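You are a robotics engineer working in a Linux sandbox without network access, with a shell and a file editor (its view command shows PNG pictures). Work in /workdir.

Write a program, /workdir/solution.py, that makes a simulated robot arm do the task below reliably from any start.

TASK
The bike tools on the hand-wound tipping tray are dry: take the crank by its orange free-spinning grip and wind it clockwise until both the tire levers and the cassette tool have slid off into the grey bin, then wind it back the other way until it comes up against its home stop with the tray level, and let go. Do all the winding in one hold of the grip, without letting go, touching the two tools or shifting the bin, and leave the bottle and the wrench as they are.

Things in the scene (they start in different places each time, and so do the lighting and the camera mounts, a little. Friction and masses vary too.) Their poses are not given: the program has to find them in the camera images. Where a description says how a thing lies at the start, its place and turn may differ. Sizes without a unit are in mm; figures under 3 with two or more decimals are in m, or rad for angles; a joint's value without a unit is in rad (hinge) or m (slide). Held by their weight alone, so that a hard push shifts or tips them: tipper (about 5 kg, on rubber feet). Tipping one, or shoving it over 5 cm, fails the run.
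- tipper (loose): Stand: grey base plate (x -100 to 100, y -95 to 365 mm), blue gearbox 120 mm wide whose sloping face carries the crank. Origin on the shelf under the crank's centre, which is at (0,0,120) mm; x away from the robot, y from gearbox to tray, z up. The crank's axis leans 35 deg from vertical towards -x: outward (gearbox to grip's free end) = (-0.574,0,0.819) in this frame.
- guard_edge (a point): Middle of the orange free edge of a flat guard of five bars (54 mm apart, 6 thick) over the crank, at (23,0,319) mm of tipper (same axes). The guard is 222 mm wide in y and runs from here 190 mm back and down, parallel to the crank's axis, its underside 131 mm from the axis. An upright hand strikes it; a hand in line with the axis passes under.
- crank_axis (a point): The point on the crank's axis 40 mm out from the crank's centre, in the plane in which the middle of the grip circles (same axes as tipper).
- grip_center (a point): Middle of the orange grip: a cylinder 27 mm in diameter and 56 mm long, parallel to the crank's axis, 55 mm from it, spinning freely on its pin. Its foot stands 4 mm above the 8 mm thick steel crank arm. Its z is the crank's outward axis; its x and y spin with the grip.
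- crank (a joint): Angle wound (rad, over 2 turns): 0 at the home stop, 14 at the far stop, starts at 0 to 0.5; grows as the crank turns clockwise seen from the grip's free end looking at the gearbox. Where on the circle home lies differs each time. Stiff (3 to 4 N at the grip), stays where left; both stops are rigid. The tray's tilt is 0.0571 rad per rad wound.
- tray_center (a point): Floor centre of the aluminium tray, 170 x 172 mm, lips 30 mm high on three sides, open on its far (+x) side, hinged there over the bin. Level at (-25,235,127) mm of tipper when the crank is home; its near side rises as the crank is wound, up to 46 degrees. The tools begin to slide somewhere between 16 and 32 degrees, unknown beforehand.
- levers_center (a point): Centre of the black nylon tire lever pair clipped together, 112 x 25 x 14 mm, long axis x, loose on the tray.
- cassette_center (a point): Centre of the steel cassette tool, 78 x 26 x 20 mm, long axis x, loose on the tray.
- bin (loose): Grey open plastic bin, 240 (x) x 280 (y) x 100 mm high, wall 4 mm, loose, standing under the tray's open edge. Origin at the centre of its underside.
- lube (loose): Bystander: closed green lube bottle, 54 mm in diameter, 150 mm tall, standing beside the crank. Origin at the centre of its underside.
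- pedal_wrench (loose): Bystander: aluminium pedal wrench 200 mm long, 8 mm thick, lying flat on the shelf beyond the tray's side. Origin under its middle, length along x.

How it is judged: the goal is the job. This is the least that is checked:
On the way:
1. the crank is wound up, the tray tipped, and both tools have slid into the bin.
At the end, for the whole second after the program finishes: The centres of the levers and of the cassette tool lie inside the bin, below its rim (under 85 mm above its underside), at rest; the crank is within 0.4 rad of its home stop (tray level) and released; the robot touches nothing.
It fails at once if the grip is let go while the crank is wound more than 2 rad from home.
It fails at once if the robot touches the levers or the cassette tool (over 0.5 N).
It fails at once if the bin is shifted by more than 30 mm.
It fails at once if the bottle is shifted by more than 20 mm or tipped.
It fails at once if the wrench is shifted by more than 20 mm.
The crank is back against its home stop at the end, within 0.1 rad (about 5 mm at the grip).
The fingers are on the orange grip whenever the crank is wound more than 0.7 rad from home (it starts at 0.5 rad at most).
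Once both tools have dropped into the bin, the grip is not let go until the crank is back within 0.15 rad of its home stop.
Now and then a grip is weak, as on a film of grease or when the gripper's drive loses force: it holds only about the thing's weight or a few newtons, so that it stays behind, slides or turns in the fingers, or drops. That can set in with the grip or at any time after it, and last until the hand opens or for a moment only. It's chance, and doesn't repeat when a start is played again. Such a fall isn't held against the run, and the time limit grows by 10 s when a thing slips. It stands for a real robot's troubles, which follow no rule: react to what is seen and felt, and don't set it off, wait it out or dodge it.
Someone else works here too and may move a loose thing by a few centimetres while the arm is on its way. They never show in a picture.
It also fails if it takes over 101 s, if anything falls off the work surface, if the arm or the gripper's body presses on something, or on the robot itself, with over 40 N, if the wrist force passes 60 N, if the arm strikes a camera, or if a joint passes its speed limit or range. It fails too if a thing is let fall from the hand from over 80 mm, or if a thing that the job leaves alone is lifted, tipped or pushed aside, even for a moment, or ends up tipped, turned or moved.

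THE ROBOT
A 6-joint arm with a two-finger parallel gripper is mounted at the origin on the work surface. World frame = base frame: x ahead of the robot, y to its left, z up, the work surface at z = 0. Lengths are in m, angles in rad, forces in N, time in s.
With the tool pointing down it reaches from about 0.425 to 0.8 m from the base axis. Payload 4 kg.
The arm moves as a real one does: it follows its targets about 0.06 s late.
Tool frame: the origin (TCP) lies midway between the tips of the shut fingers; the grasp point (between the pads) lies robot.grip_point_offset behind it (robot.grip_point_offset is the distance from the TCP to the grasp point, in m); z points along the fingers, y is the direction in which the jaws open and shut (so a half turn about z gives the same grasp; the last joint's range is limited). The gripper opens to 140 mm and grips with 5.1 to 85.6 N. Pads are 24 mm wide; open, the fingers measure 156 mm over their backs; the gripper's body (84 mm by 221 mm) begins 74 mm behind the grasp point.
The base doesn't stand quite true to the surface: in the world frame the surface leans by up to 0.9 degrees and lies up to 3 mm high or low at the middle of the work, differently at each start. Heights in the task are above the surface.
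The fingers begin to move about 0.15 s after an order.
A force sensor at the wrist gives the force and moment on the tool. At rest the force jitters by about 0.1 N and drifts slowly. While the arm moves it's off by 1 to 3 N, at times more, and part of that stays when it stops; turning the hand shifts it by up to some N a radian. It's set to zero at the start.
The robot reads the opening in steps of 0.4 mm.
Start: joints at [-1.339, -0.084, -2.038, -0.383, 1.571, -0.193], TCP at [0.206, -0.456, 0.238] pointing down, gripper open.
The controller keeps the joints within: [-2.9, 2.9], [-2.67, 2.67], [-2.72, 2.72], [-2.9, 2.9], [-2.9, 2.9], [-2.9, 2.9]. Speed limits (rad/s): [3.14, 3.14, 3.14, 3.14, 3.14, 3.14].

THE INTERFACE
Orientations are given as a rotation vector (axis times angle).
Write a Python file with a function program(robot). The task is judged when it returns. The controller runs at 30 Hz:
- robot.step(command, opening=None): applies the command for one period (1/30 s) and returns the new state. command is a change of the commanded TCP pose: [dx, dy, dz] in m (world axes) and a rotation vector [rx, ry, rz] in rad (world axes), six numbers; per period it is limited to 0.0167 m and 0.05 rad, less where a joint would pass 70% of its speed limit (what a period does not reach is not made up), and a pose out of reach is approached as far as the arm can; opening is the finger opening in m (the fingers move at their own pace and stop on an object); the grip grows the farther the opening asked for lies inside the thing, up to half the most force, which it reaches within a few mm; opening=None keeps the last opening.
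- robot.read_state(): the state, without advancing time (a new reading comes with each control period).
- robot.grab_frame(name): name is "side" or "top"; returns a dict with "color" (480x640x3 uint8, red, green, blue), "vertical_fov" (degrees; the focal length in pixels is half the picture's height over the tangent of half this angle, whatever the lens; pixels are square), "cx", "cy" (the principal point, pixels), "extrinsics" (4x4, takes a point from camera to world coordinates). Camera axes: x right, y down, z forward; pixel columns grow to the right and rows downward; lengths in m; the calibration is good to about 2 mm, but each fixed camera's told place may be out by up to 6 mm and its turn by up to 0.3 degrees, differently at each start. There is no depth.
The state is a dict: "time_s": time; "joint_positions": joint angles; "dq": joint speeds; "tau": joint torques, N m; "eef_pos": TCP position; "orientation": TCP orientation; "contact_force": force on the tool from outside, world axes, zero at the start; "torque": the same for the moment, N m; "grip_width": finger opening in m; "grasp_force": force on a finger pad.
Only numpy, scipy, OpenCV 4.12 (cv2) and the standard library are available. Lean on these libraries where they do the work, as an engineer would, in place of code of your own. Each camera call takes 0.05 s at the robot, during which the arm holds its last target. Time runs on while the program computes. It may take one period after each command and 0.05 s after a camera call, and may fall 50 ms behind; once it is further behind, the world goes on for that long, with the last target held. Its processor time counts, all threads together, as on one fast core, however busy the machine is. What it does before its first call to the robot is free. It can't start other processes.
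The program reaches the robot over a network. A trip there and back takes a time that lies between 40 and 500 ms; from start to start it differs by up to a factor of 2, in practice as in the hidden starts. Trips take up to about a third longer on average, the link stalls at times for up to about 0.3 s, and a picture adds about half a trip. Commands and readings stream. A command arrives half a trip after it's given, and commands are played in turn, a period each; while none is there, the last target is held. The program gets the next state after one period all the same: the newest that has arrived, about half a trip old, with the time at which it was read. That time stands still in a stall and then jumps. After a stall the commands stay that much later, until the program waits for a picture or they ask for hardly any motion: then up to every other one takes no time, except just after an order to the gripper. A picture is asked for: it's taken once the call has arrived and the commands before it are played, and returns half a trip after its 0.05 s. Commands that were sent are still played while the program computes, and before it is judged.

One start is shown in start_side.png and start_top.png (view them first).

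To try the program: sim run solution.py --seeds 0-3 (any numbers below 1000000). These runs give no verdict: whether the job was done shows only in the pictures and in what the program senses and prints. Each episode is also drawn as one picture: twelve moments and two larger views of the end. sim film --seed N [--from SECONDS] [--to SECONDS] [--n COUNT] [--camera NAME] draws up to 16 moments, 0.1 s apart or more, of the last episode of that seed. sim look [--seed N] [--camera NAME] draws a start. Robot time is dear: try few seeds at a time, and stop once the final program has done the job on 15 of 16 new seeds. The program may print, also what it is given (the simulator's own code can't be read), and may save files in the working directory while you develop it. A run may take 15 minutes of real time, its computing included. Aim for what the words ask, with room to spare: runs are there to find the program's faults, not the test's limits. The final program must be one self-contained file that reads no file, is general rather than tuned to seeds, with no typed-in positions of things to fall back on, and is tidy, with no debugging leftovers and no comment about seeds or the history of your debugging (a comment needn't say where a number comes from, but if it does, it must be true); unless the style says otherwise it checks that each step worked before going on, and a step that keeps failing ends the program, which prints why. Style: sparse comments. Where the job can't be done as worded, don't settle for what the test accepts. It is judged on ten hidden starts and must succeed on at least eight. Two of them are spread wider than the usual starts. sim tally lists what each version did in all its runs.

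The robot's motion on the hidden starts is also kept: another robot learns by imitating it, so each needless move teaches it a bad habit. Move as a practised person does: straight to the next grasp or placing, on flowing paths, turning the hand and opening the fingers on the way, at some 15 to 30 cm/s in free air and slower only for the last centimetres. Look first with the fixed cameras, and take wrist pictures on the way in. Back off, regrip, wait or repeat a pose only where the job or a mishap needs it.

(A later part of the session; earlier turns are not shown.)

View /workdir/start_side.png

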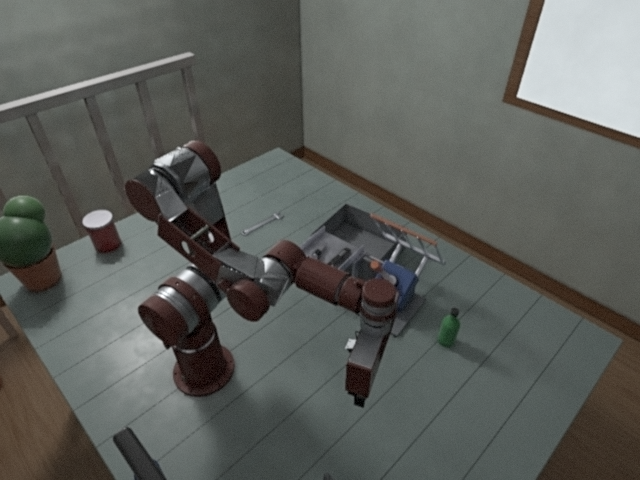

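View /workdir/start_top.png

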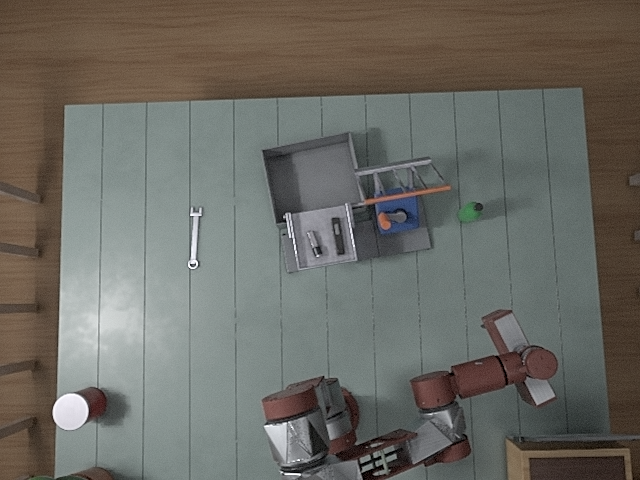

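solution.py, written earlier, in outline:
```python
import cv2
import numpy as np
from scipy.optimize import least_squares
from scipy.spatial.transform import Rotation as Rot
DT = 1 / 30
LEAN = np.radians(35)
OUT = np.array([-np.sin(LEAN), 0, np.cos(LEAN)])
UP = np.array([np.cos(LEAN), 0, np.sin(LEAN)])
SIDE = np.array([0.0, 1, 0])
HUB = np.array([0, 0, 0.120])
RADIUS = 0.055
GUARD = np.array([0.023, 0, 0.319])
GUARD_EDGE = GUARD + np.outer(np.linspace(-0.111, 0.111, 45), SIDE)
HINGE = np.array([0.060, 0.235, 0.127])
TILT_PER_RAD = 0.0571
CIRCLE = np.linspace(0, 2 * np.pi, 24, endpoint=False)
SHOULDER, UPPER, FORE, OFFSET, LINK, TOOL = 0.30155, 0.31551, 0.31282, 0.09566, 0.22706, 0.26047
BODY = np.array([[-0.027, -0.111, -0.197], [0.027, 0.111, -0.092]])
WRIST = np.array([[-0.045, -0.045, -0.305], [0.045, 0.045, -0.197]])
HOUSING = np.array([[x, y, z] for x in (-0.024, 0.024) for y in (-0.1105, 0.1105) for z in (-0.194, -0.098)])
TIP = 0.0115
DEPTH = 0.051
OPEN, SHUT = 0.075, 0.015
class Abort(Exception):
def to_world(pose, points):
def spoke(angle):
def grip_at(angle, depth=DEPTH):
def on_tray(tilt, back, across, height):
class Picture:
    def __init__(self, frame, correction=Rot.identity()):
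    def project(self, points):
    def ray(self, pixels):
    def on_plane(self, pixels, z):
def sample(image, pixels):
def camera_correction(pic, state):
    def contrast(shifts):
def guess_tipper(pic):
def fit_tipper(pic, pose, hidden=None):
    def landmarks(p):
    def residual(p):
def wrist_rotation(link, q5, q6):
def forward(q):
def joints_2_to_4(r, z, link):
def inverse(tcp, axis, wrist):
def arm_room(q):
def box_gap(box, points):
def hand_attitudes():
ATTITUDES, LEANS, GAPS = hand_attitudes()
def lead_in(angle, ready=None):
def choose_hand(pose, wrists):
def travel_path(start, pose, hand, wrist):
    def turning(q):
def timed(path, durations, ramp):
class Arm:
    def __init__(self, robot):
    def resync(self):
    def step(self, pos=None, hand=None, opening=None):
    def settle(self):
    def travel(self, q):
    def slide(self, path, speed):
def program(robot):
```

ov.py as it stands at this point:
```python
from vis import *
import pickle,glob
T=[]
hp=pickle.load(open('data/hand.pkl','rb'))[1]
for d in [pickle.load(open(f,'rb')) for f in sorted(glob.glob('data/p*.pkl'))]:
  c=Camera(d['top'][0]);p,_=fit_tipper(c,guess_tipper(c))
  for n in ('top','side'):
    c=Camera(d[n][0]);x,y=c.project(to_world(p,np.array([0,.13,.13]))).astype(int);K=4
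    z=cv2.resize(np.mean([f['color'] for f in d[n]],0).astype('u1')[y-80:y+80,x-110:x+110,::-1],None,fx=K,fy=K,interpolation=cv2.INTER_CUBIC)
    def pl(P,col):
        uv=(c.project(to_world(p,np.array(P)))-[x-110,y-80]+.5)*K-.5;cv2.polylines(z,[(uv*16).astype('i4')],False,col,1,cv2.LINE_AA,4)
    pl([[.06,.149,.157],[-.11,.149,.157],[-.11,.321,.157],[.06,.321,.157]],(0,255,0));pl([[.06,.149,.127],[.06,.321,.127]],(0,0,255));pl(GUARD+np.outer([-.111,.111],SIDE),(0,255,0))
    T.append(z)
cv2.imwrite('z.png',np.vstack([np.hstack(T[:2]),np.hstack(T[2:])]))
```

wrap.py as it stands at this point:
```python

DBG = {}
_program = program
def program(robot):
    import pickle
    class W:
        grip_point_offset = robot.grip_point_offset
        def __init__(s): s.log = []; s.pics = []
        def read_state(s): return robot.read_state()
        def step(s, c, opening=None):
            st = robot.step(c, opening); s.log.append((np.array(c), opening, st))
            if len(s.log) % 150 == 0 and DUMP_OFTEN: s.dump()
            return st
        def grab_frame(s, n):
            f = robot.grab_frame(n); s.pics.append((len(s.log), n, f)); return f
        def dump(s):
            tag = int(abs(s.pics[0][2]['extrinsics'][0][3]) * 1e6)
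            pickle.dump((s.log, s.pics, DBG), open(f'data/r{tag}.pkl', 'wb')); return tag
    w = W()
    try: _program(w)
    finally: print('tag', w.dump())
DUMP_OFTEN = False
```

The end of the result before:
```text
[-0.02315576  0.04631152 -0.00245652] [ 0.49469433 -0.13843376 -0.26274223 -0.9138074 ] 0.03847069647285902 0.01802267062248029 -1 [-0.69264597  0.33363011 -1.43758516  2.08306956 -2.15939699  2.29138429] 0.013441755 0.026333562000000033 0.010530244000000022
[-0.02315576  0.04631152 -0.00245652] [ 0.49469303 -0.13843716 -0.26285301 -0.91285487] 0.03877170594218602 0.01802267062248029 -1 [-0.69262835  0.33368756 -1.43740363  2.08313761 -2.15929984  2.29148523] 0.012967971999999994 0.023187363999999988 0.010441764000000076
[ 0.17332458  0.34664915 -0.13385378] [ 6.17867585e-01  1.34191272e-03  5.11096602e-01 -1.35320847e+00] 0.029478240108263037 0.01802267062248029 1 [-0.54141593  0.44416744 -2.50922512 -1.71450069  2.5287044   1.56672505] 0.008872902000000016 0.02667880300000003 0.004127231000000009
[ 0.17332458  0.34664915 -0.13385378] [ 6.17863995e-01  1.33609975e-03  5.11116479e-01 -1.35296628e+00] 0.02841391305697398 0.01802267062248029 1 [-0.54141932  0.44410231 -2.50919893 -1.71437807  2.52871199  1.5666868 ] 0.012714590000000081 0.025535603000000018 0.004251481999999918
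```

```bash
cd /workdir; sim run dev.py --seeds 0-1
```

```text
seed 0: ran (5.53 s)
  peaks (forces smoothed over 0.04 s; joint_speed as a share of its limit): {'wrist_N': 4.12, 'joint_speed': 0.72}
  printed:
    corr [-0.02315547  0.04631095 -0.00245719] pose [ 0.49469433 -0.13843376 -0.26274224 -0.91380776] 0.038470692303129925 0.01802267062248029 -1
    q [-0.693  0.334 -1.438  2.083 -2.159  2.291] [-0.411 -0.26  -2.292 -0.656  1.281 -0.748] [-0.04124876 -0.0814687   0.04226119]
    tag 334546
seed 1: ran (22.18 s, 0.14 s of it while the program computed)
  peaks (forces smoothed over 0.04 s; joint_speed as a share of its limit): {'wrist_N': 20.88, 'joint_speed': 0.24}
  printed:
    corr [ 0.17332099  0.34664198 -0.13386314] pose [ 6.17867490e-01  1.34212069e-03  5.11096750e-01 -1.35320852e+00] 0.029478209906766452 0.01802267062248029 1
    q [-0.541  0.444 -2.509 -1.715  2.529  1.567] [-0.544  0.391 -2.504 -1.649  2.515  1.558] [ 0.00150558 -0.00487314  0.00604464]
    second (array([ 6.17904233e-01,  1.25867681e-03,  5.11660417e-01, -1.35431631e+00]), np.float64(0.029676248183372018))
    tag 337683
seed 0 drawn, picture: /workdir/pics/film_6_0.png
seed 1 drawn, picture: /workdir/pics/film_6_1.png
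2 run
```

```bash
cd /workdir; python -c "import matplotlib" ; cat > a0.py <<'E'
from solution import *
import pickle
np.set_printoptions(suppress=True,linewidth=170,precision=3)
log,pics,D=pickle.load(open('data/r334546.pkl','rb'))
s=log[0][2];p=D.get('pose')
pic=Picture(pics[0][2]);pose,_=fit_tipper(pic,guess_tipper(pic));r,h,w=choose_hand(pose,(1,-1));q=travel_path(s['joint_positions'],pose,h,w);print(q[::3])
for i in range(0,len(log),3): print(i,log[i][2]['time_s'],log[i][2]['joint_positions'],np.linalg.norm(log[i][0][3:]).round(3))
E
python a0.py
```

View /workdir/pics/film_6_1.png

```text
[[-1.338 -0.084 -2.047 -0.379  1.571 -0.193]
 [-1.144 -0.057 -1.8    0.012  1.291 -0.006]
 [-0.939 -0.014 -1.665  0.275  1.012  0.181]
 [-0.737 -0.016 -1.669  0.442  0.732  0.367]
 [-0.556 -0.066 -1.782  0.549  0.453  0.554]
 [-0.412 -0.148 -1.944  0.639  0.173  0.74 ]
 [-0.32  -0.237 -2.095  0.747 -0.106  0.927]
 [-0.286 -0.316 -2.195  0.897 -0.386  1.114]
 [-0.302 -0.366 -2.222  1.089 -0.665  1.3  ]
 [-0.356 -0.364 -2.175  1.304 -0.944  1.487]
 [-0.432 -0.297 -2.065  1.518 -1.224  1.673]
 [-0.518 -0.167 -1.908  1.714 -1.503  1.86 ]
 [-0.601  0.017 -1.722  1.887 -1.783  2.047]
 [-0.67   0.246 -1.514  2.035 -2.062  2.233]]
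0 0.1833 [-1.338 -0.084 -2.047 -0.379  1.571 -0.193] 0.0
3 0.2833 [-1.338 -0.084 -2.047 -0.379  1.571 -0.192] 0.003
6 0.3833 [-1.338 -0.084 -2.047 -0.378  1.57  -0.192] 0.013
9 0.475 [-1.333 -0.084 -2.036 -0.364  1.56  -0.186] 0.027
12 0.5833 [-1.307 -0.083 -1.997 -0.302  1.52  -0.16 ] 0.041
15 0.6833 [-1.258 -0.081 -1.927 -0.192  1.446 -0.112] 0.046
18 0.7833 [-1.185 -0.068 -1.837 -0.057  1.343 -0.045] 0.046
21 0.8833 [-1.102 -0.048 -1.754  0.073  1.229  0.028] 0.046
24 0.9833 [-1.019 -0.029 -1.696  0.181  1.116  0.101] 0.046
27 1.0833 [-0.939 -0.017 -1.662  0.269  1.006  0.172] 0.047
30 1.1833 [-0.861 -0.013 -1.65   0.341  0.898  0.24 ] 0.047
33 1.2833 [-0.787 -0.015 -1.658  0.398  0.793  0.307] 0.047
36 1.3833 [-0.716 -0.027 -1.684  0.444  0.689  0.372] 0.047
39 1.475 [-0.654 -0.044 -1.72   0.477  0.595  0.43 ] 0.046
42 1.5833 [-0.586 -0.071 -1.776  0.509  0.485  0.497] 0.046
45 1.6833 [-0.528 -0.102 -1.838  0.532  0.383  0.555] 0.046
48 1.775 [-0.48  -0.136 -1.902  0.545  0.288  0.605] 0.046
51 1.8833 [-0.429 -0.187 -1.996  0.538  0.175  0.645] 0.046
54 1.975 [-0.393 -0.258 -2.128  0.433  0.087  0.603] 0.046
57 2.0833 [-0.38  -0.306 -2.273  0.196  0.056  0.47 ] 0.047
60 2.1833 [-0.368 -0.307 -2.374 -0.024  0.04   0.354] 0.046
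63 2.2833 [-0.351 -0.279 -2.457 -0.243  0.029  0.247] 0.046
66 2.375 [-0.329 -0.233 -2.522 -0.445  0.022  0.157] 0.046
69 2.4833 [-0.301 -0.152 -2.579 -0.683  0.019  0.057] 0.047
72 2.5833 [-0.283 -0.051 -2.608 -0.903  0.021 -0.034] 0.046
75 2.675 [-0.273  0.06  -2.615 -1.104  0.027 -0.12 ] 0.047
78 2.7833 [-0.265  0.2   -2.607 -1.342  0.037 -0.23 ] 0.046
81 2.8833 [-0.259  0.331 -2.588 -1.563  0.056 -0.344] 0.047
84 2.975 [-0.246  0.424 -2.573 -1.744  0.12  -0.471] 0.046
87 3.0833 [-0.223  0.332 -2.59  -1.694  0.256 -0.534] 0.046
90 3.175 [-0.216  0.184 -2.599 -1.556  0.376 -0.556] 0.046
93 3.2833 [-0.221  0.021 -2.588 -1.373  0.526 -0.579] 0.047
96 3.375 [-0.238 -0.088 -2.559 -1.225  0.655 -0.6  ] 0.047
99 3.475 [-0.266 -0.175 -2.515 -1.077  0.797 -0.627] 0.045
102 3.575 [-0.302 -0.231 -2.459 -0.943  0.94  -0.657] 0.037
105 3.675 [-0.343 -0.259 -2.399 -0.827  1.075 -0.69 ] 0.023
108 3.7833 [-0.38  -0.266 -2.341 -0.731  1.189 -0.72 ] 0.01
111 3.8833 [-0.401 -0.264 -2.308 -0.679  1.252 -0.738] 0.001
Traceback (most recent call last):
  File "<string>", line 1, in <module>
    import matplotlib
ModuleNotFoundError: No module named 'matplotlib'
```

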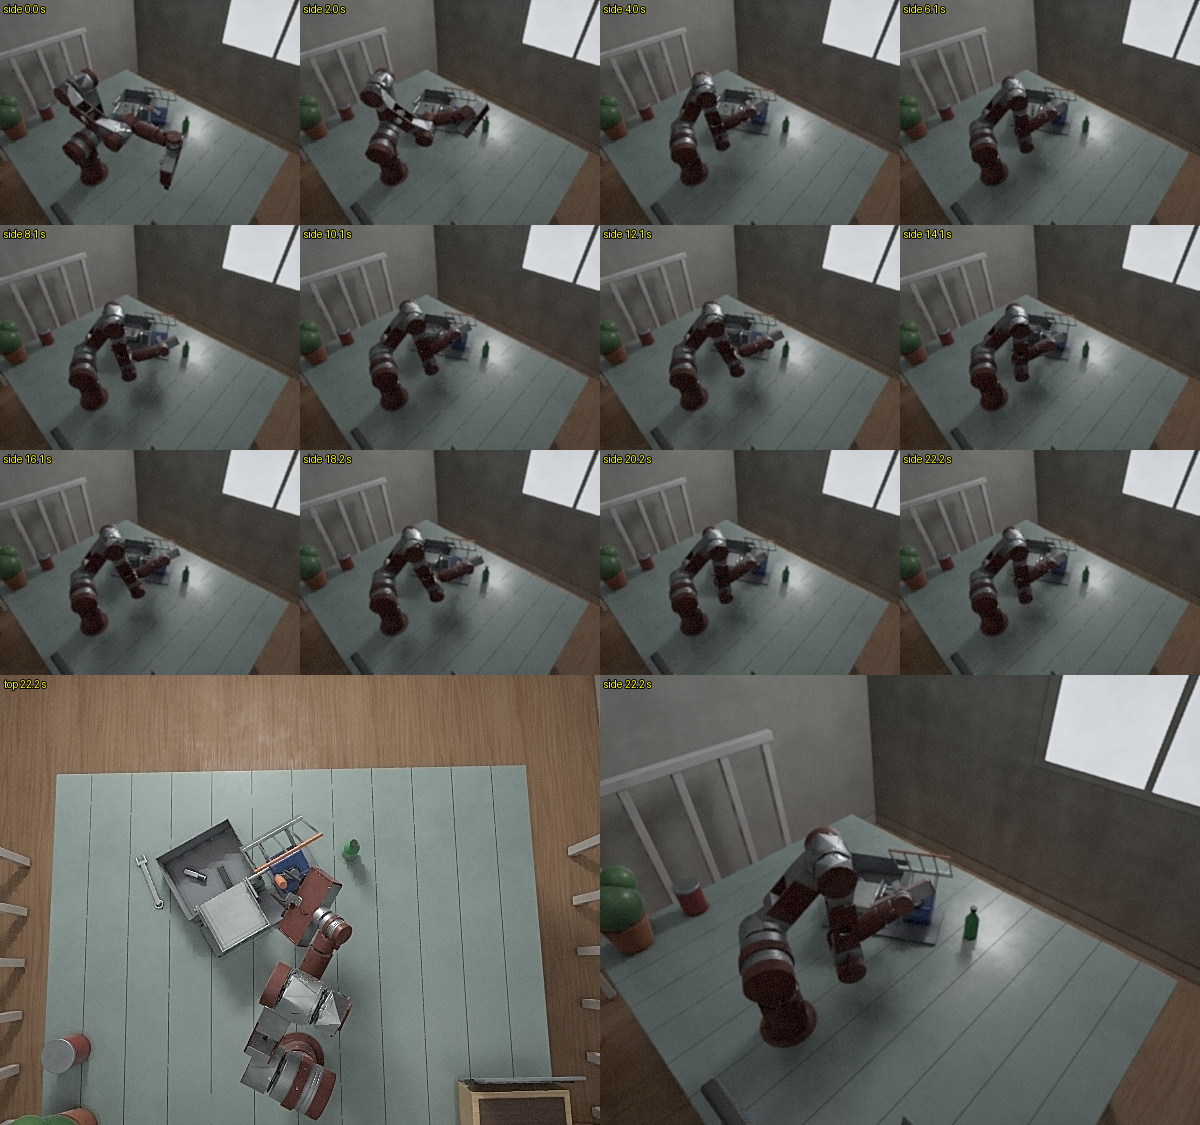

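```bash
cd /workdir; cat > a1.py <<'E'
from solution import *
import pickle
np.set_printoptions(suppress=True,linewidth=170,precision=4)
def ik(p,h):
    q=np.append(inverse(p,h.apply([0,0,1]),1),0);q[5]=(forward(q[None])[1].inv()*h).as_rotvec()[0,2];return q
log,pics=pickle.load(open('data/hand.pkl','rb'))
s0=log[0][2];print(s0['joint_positions'])
for i in (82,144,206):
    P,R,s=log[i];print(ik(s0['eef_pos']+s['eef_pos']-P,Rot.from_rotvec(s0['orientation'])*Rot.from_rotvec(R).inv()*Rot.from_rotvec(s['orientation'])),s['dq'])
log,pics,D=pickle.load(open('data/r337683.pkl','rb'))
dp=np.zeros(3);dr=Rot.identity()
for i,(c,o,s) in enumerate(log[:170]):
    dp+=c[:3];dr=Rot.from_rotvec(c[3:])*dr
    if not c.any(): print(i,s['time_s'],ik(s['eef_pos']-dp,dr.inv()*Rot.from_rotvec(s['orientation'])))
E
python a1.py; cat > pl.py <<'E'
import sys,pickle
from solution import *
def plot(series,W=1900,h=170):
    img=np.full((h*len(series),W,3),255,'u1')
    for k,(name,t,ys) in enumerate(series):
        ys=np.atleast_2d(ys);lo,hi=ys.min(),ys.max();hi+=1e-9
        Y=lambda v:(k*h+h-8-(v-lo)/(hi-lo)*(h-16))
        X=lambda v:(v-t[0])/(t[-1]-t[0])*(W-1)
        for s in range(int(t[0])+1,int(t[-1])+1): cv2.line(img,(int(X(s)),k*h),(int(X(s)),k*h+h),(230,230,230));cv2.putText(img,str(s),(int(X(s)),k*h+h-2),0,.35,(0,0,0))
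        if lo<0<hi: cv2.line(img,(0,int(Y(0))),(W,int(Y(0))),(170,170,170))
        for y,c in zip(ys,[(0,0,255),(0,150,0),(255,0,0),(0,0,0)]): cv2.polylines(img,[np.c_[X(t),Y(y)].astype('i4')],False,c,1,cv2.LINE_AA)
        cv2.putText(img,'%s [%.2f, %.2f]'%(name,lo,hi),(5,k*h+14),0,.5,(0,0,0));cv2.line(img,(0,k*h),(W,k*h),(0,0,0))
    return img
def run(tag,t0=0,t1=1e9,short=False):
    log,pics,D=pickle.load(open(f'data/r{tag}.pkl','rb'))
    log=[l for l in log if t0<=l[2]['time_s']<=t1]
    g=lambda k:np.array([l[2][k] for l in log]);t=g('time_s');yaw=Rot.from_euler('z',D['pose'][2]);B=yaw.apply(np.array([UP,-SIDE,OUT]))
    X=(g('eef_pos')-D['centre'])@B.T;th=np.unwrap(np.arctan2(X[:,1],X[:,0]));F=(g('contact_force')-D['zero'])@B.T
    c,s=np.cos(th),np.sin(th);H=Rot.from_rotvec(g('orientation'))
    S=[(f'{tag} F rad,tan,ax',t,[F[:,0]*c+F[:,1]*s,F[:,1]*c-F[:,0]*s,F[:,2]]),('grasp',t,g('grasp_force')),('angle',t,th),('F tool',t,H.inv().apply(g('contact_force')-D['zero']).T),('M tool',t,H.inv().apply(g('torque')).T),('r,a mm',t,np.clip([1e3*np.hypot(X[:,0],X[:,1])-55,1e3*X[:,2]],-8,8)),('width',t,np.clip(g('grip_width')*1e3,20,32))]
    return plot(S[:3],h=120) if short else plot(S)
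if __name__=='__main__':
    if ',' in sys.argv[1]: cv2.imwrite('z.png',np.vstack([run(t,short=True) for t in sys.argv[1].split(',') if t]))
    else: cv2.imwrite('z.png',run(sys.argv[1],*map(float,sys.argv[2:])))
E
python pl.py 337683
```

View /workdir/z.png

```text
[-1.3384 -0.0792 -2.038  -0.3786  1.5709 -0.1925]
[-1.3385 -0.0833 -2.0378 -0.3832  1.5707 -0.1924] [ 0.0018 -0.0011 -0.001   0.001   0.0048 -0.0003]
[-1.3393 -0.0863 -2.0398 -0.3839  1.5716 -0.1942] [ 0.003  -0.0012 -0.0023 -0.002  -0.0039  0.0011]
[-1.3385 -0.0825 -2.038  -0.3854  1.5707 -0.1924] [ 0.0032  0.      0.0006 -0.0007 -0.0018  0.0039]
0 0.1583 [-1.3386 -0.0839 -2.0472 -0.3786  1.5707 -0.1925]
89 3.4333 [-1.3382 -0.0834 -2.0375 -0.3842  1.5714 -0.1932]
120 4.4667 [-1.339  -0.0812 -2.04   -0.3883  1.5692 -0.19  ]
121 4.5 [-1.3385 -0.0812 -2.0409 -0.3891  1.5693 -0.1898]
122 4.5333 [-1.3383 -0.0816 -2.0402 -0.3879  1.5697 -0.1903]
123 4.5667 [-1.3384 -0.0821 -2.0387 -0.3855  1.5702 -0.1912]
```

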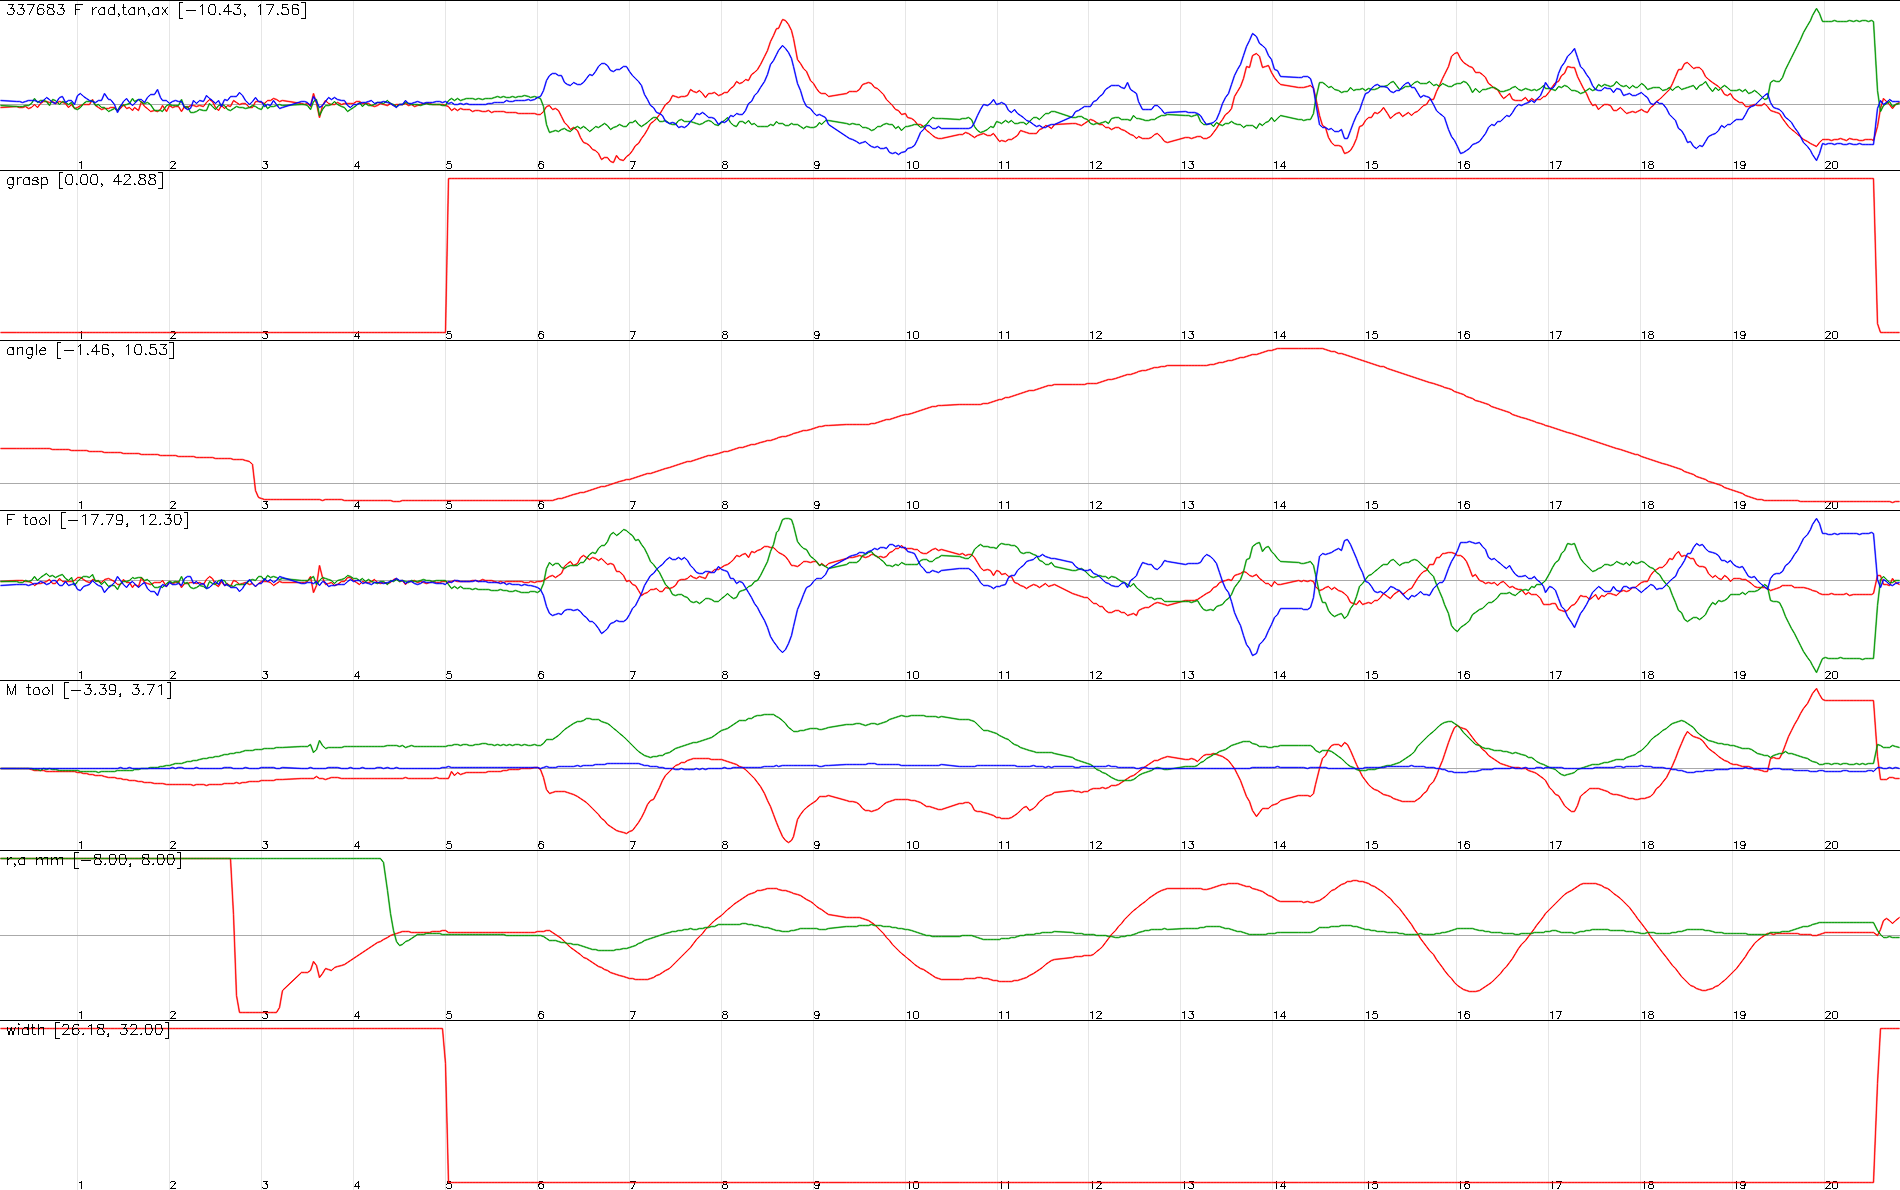

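```bash
cd /workdir; cat > ov3.py <<'E'
from solution import *
import pickle,sys
rows=[]
for tag in sys.argv[1:]:
  log,pics,D=pickle.load(open(f'data/r{tag}.pkl','rb'));p=D['pose'];T=[]
  for i,n,f in pics[:7]:
    c=Picture(f,D['corr']);x,y=c.project(to_world(p,np.array([0,.1,.13]))).astype(int);K=4
    z=cv2.resize(f['color'][y-60:y+60,x-70:x+90,::-1],None,fx=K,fy=K,interpolation=cv2.INTER_CUBIC)
    def pl(P,col,w=True):
        uv=(c.project(to_world(p,np.array(P)) if w else P)-[x-70,y-60]+.5)*K-.5;cv2.polylines(z,[(uv*16).astype('i4')],False,col,1,cv2.LINE_AA,4)
    a=np.linspace(0,6.3,30)
    pl(HUB+.008*OUT+.018*spoke(a),(0,255,255));pl(GUARD_EDGE,(0,255,0))
    if len(T)<2: pl(grip_at(p[3],.068)+.0135*spoke(a),(0,255,0))
    else:
        s=log[i][2];g=s['eef_pos']-Rot.from_rotvec(s['orientation']).apply([0,0,TIP]);pl(g+Rot.from_euler('z',p[2]).apply((.068-DEPTH)*OUT+.0135*spoke(a)),(0,255,0),False)
    T.append(z)
  while len(T)%3: T.append(0*z)
  rows+=[np.hstack(T[k:k+3]) for k in range(0,len(T),3)]
cv2.imwrite('z.png',np.vstack(rows))
E
python ov3.py 337683
```

View /workdir/z.png

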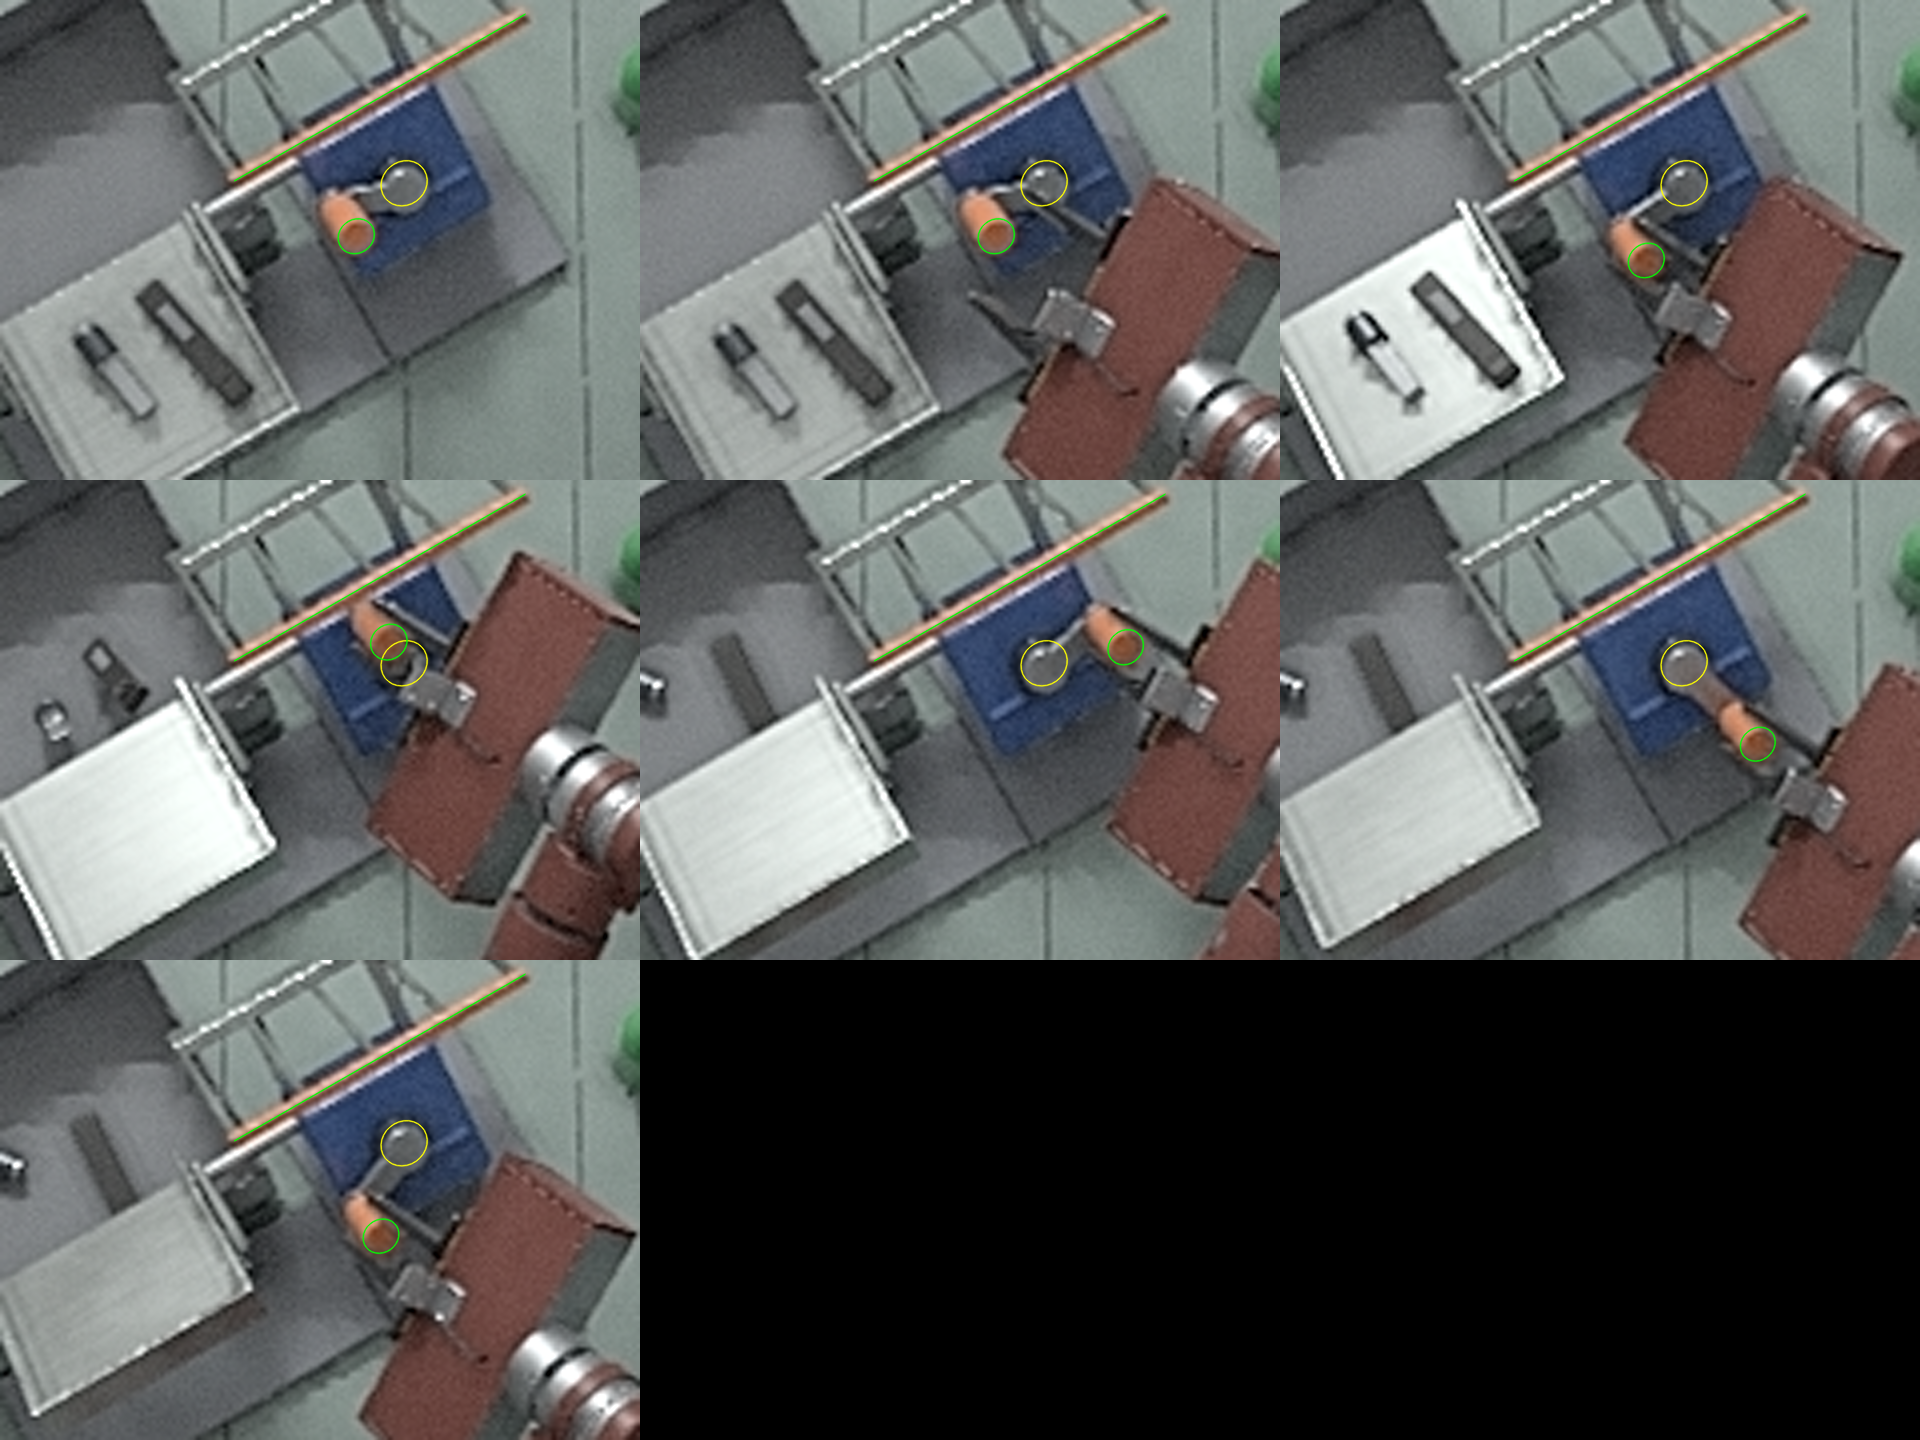

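```bash
cd /workdir; cat > avg.py <<'E'
from solution import *
import pickle
f0=pickle.load(open('data/p337683.pkl','rb'))['top'][0]
A=[];G=[];B=[];C=[];res=[]
u,y=np.mgrid[.07:-.07:-.00025,.07:-.07:-.00025]
for f,p,E in pickle.load(open('data/dist.pkl','rb')):
    pic=Picture(dict(f0,color=cv2.imread(f)[...,::-1],extrinsics=E));p,e=fit_tipper(pic,guess_tipper(pic));res.append(e)
    g=lambda c,U=UP:sample(pic.rgb,pic.project(to_world(p,c+u[...,None]*U+y[...,None]*SIDE)))
    A.append(g(HUB+.008*OUT));G.append(g(grip_at(p[3],.068)));B.append(g(GUARD_EDGE[-1],np.array([1.,0,0])));C.append(g(GUARD_EDGE[0],np.array([1.,0,0])))
print(np.round(sorted(res),3))
out=[]
for X,r in ((A,.018),(G,.0135),(B,.005),(C,.005)):
    m=np.clip(np.median(X,0)*1.4,0,255).astype('u1')[...,::-1].copy();cv2.circle(m,(280,280),int(r/.00025),(0,255,0),1);out.append(m)
top=np.hstack(out);S=[]
for a in A[:24]:
    m=np.clip(a[140:420,140:420]*1.4,0,255).astype('u1')[...,::-1].copy();cv2.circle(m,(140,140),72,(0,255,0),1);S.append(m)
cv2.imwrite('z.png',np.vstack([top]+[np.hstack(S[k:k+8]) for k in (0,8,16)]))
E
python avg.py
```

View /workdir/z.png

```text
[0.027 0.027 0.028 0.028 0.029 0.029 0.029 0.029 0.03  0.03  0.03  0.031
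 0.032 0.032 0.034 0.034 0.035 0.035 0.035 0.036 0.037 0.037 0.037 0.038
 0.038 0.038 0.038 0.039 0.039 0.04  0.04  0.041 0.041 0.041 0.041 0.042
 0.042 0.043 0.043 0.044 0.045 0.046 0.047 0.049 0.051 0.051 0.054 0.056]
```

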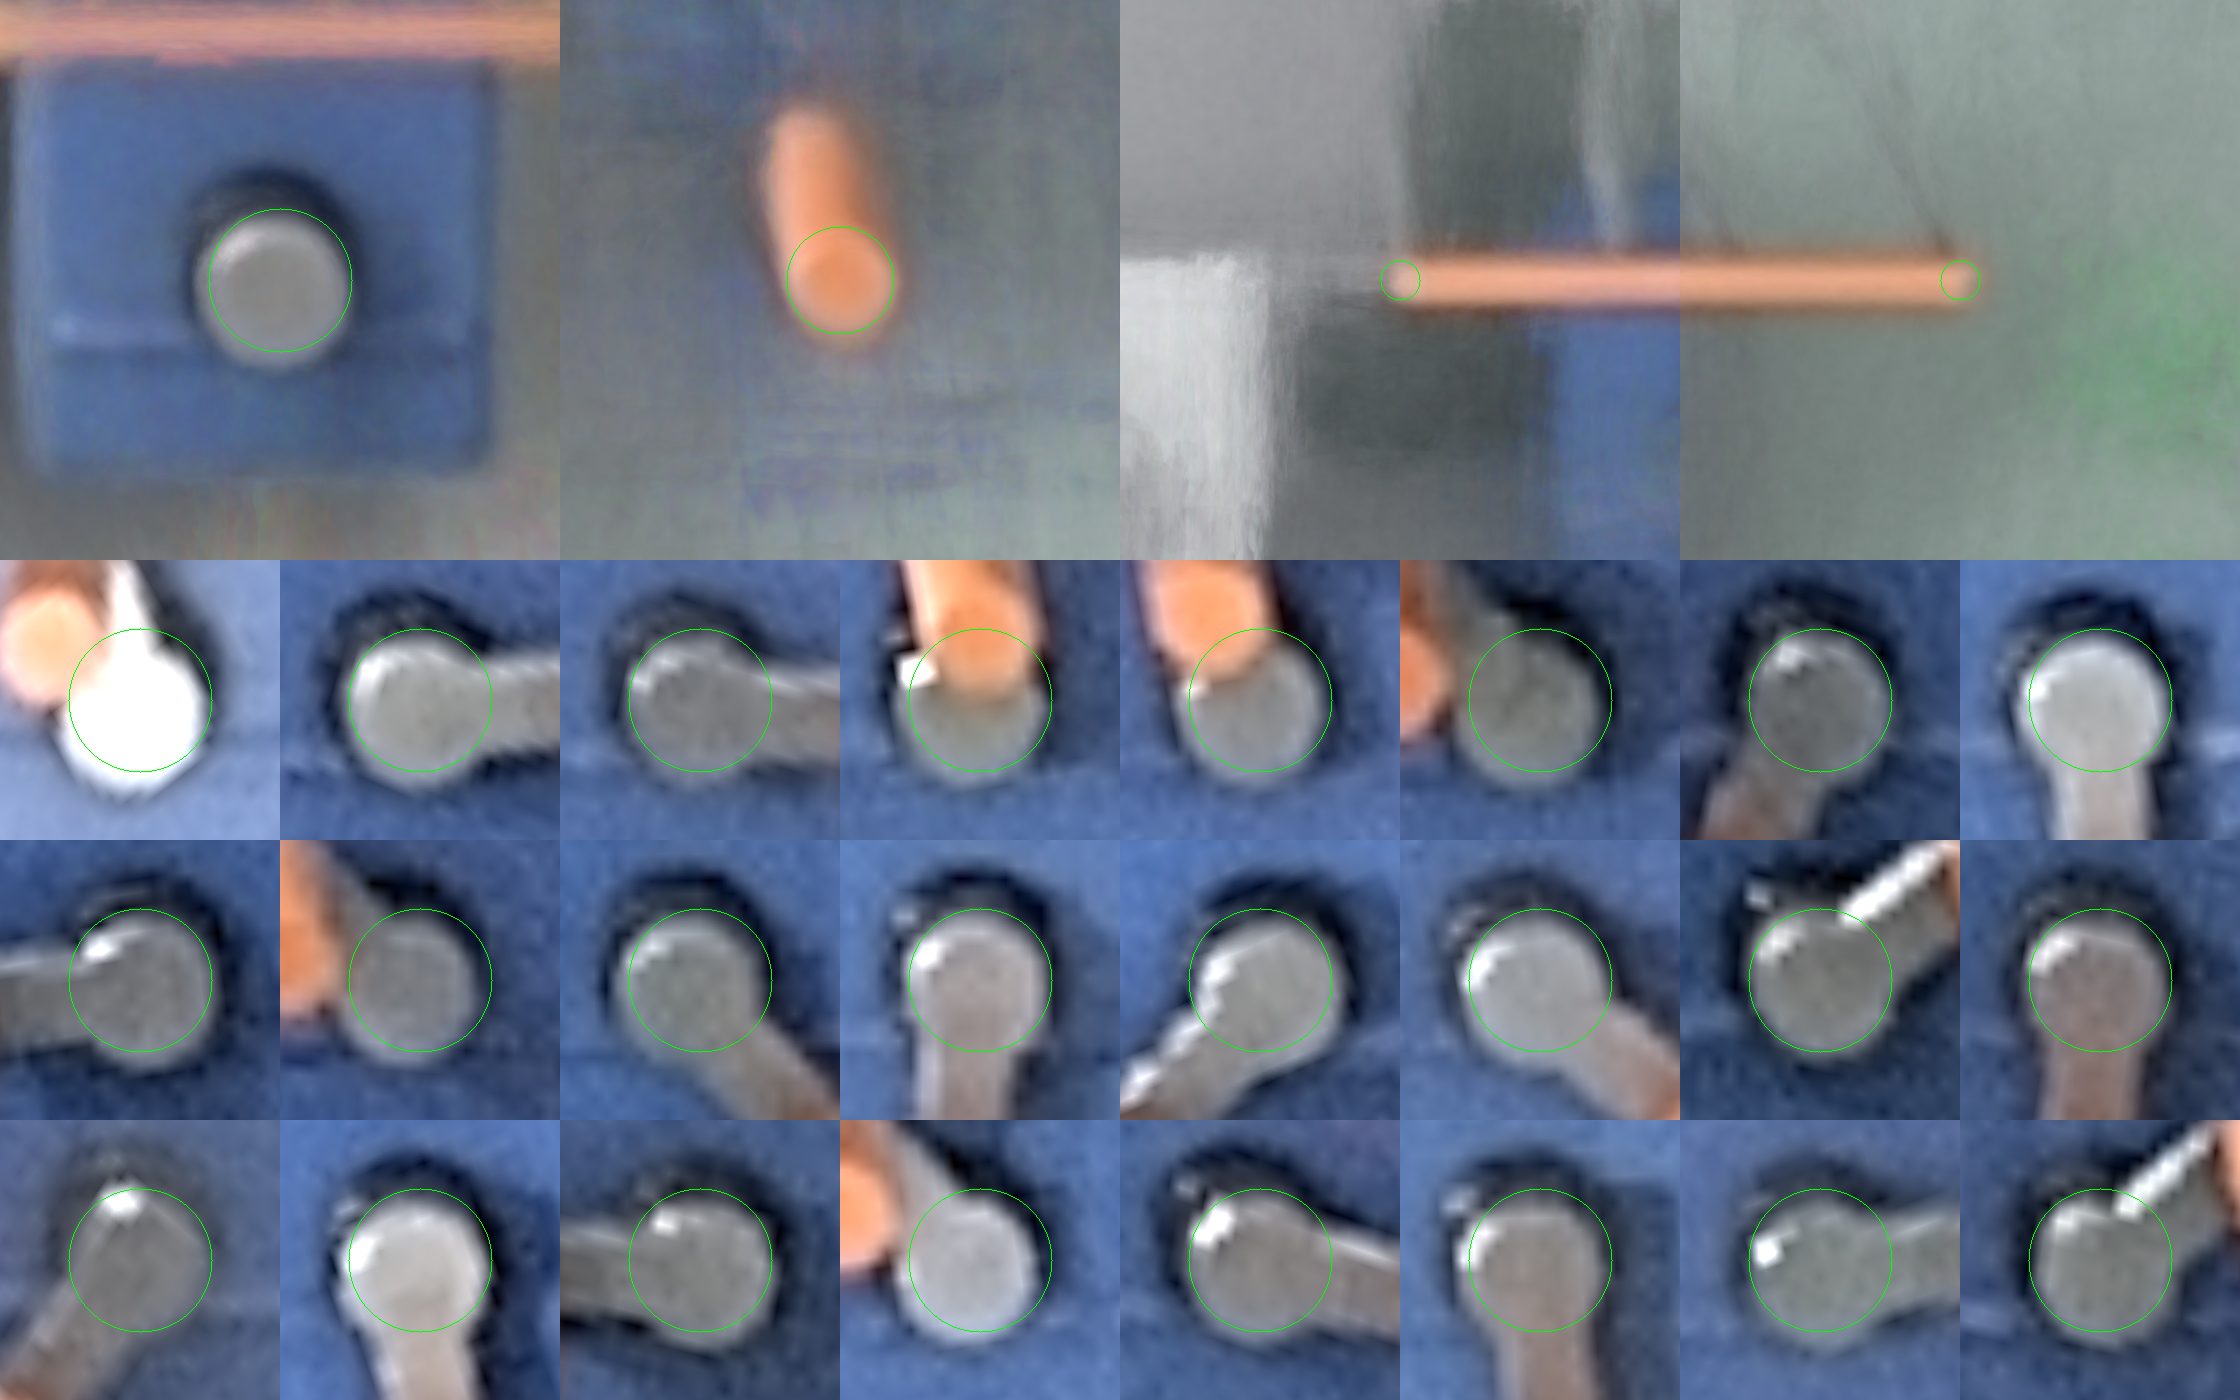

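```bash
cd /workdir; cat > circ.py <<'E'
from solution import *
import pickle
f0=pickle.load(open('data/p337683.pkl','rb'))['top'][0]
P=[]
def free(pic,pose,norm):
    def lm(p): return pic.project(to_world(p,np.vstack([GUARD_EDGE[[0,-1]],HUB+p[3]*UP+p[4]*SIDE+np.outer([.012,.068],OUT)])))
    p0=np.r_[pose[:3],RADIUS*np.cos(pose[3]),-RADIUS*np.sin(pose[3]),1,1,.0117,.111,.005]
    a,b,foot,tip=lm(p0).round().astype(int);mask=cv2.line(np.zeros((480,640),'u1'),a,b,1,13);cv2.line(mask,foot,tip,1,21)
    v,u=np.nonzero(mask);px=np.c_[u,v]*1.;seen=np.maximum(pic.redness[v,u],0)
    if norm: seen=seen/(pic.rgb[v,u,0]+20)
    seen=np.minimum(seen/np.percentile(seen,90 if not norm else 80),1)
    def r(p):
        a,b,foot,tip=lm(p);L=np.linalg.norm(b-a);x,y=(b-a)/L;off=np.abs((px-(a+b)/2)@[[x,-y],[y,x]])
        bar=np.maximum(off[:,0]-L*p[8]/.222,off[:,1]-L*p[9]/.222);t=np.clip((px-foot)@(tip-foot)/((tip-foot)@(tip-foot)),0,1)
        g=np.linalg.norm(px-foot-np.outer(t,tip-foot),axis=1)-L*p[7]/.222
        return np.maximum(p[5]*(1-np.tanh(bar/1.1)),p[6]*(1-np.tanh(g/1.1)))/2-seen
    return least_squares(r,p0,x_scale=[.003,.003,.03,.003,.003,.2,.2,.002,.002,.002]).x
for norm in (0,1):
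  P=[]
  for f,p,E in pickle.load(open('data/dist.pkl','rb')):
    pic=Picture(dict(f0,color=cv2.imread(f)[...,::-1],extrinsics=E));p,e=fit_tipper(pic,guess_tipper(pic));P.append(free(pic,p,norm))
  P=np.array(P);o=least_squares(lambda c:np.hypot(P[:,3]-c[0],P[:,4]-c[1])-c[2],[0,0,.055]);print(o.x*1e3,o.fun.std()*1e3,abs(o.fun).max()*1e3,P[:,5:].mean(0),P[:,5:].std(0))
E
python circ.py
```

```text
[-3.60127046  1.88725112 54.8023389 ] 1.3139357979586208 3.5862535402422235 [1.00142704 0.97406134 0.01211172 0.11154263 0.00629702] [0.00821175 0.0161106  0.00041578 0.00039979 0.00015037]
[-2.84817849  1.62735021 54.35578798] 1.8482108005491458 4.691256625246179 [1.02561016 0.98878003 0.01397204 0.11261701 0.0080201 ] [0.00848844 0.01181197 0.00072454 0.00064154 0.00027431]
```

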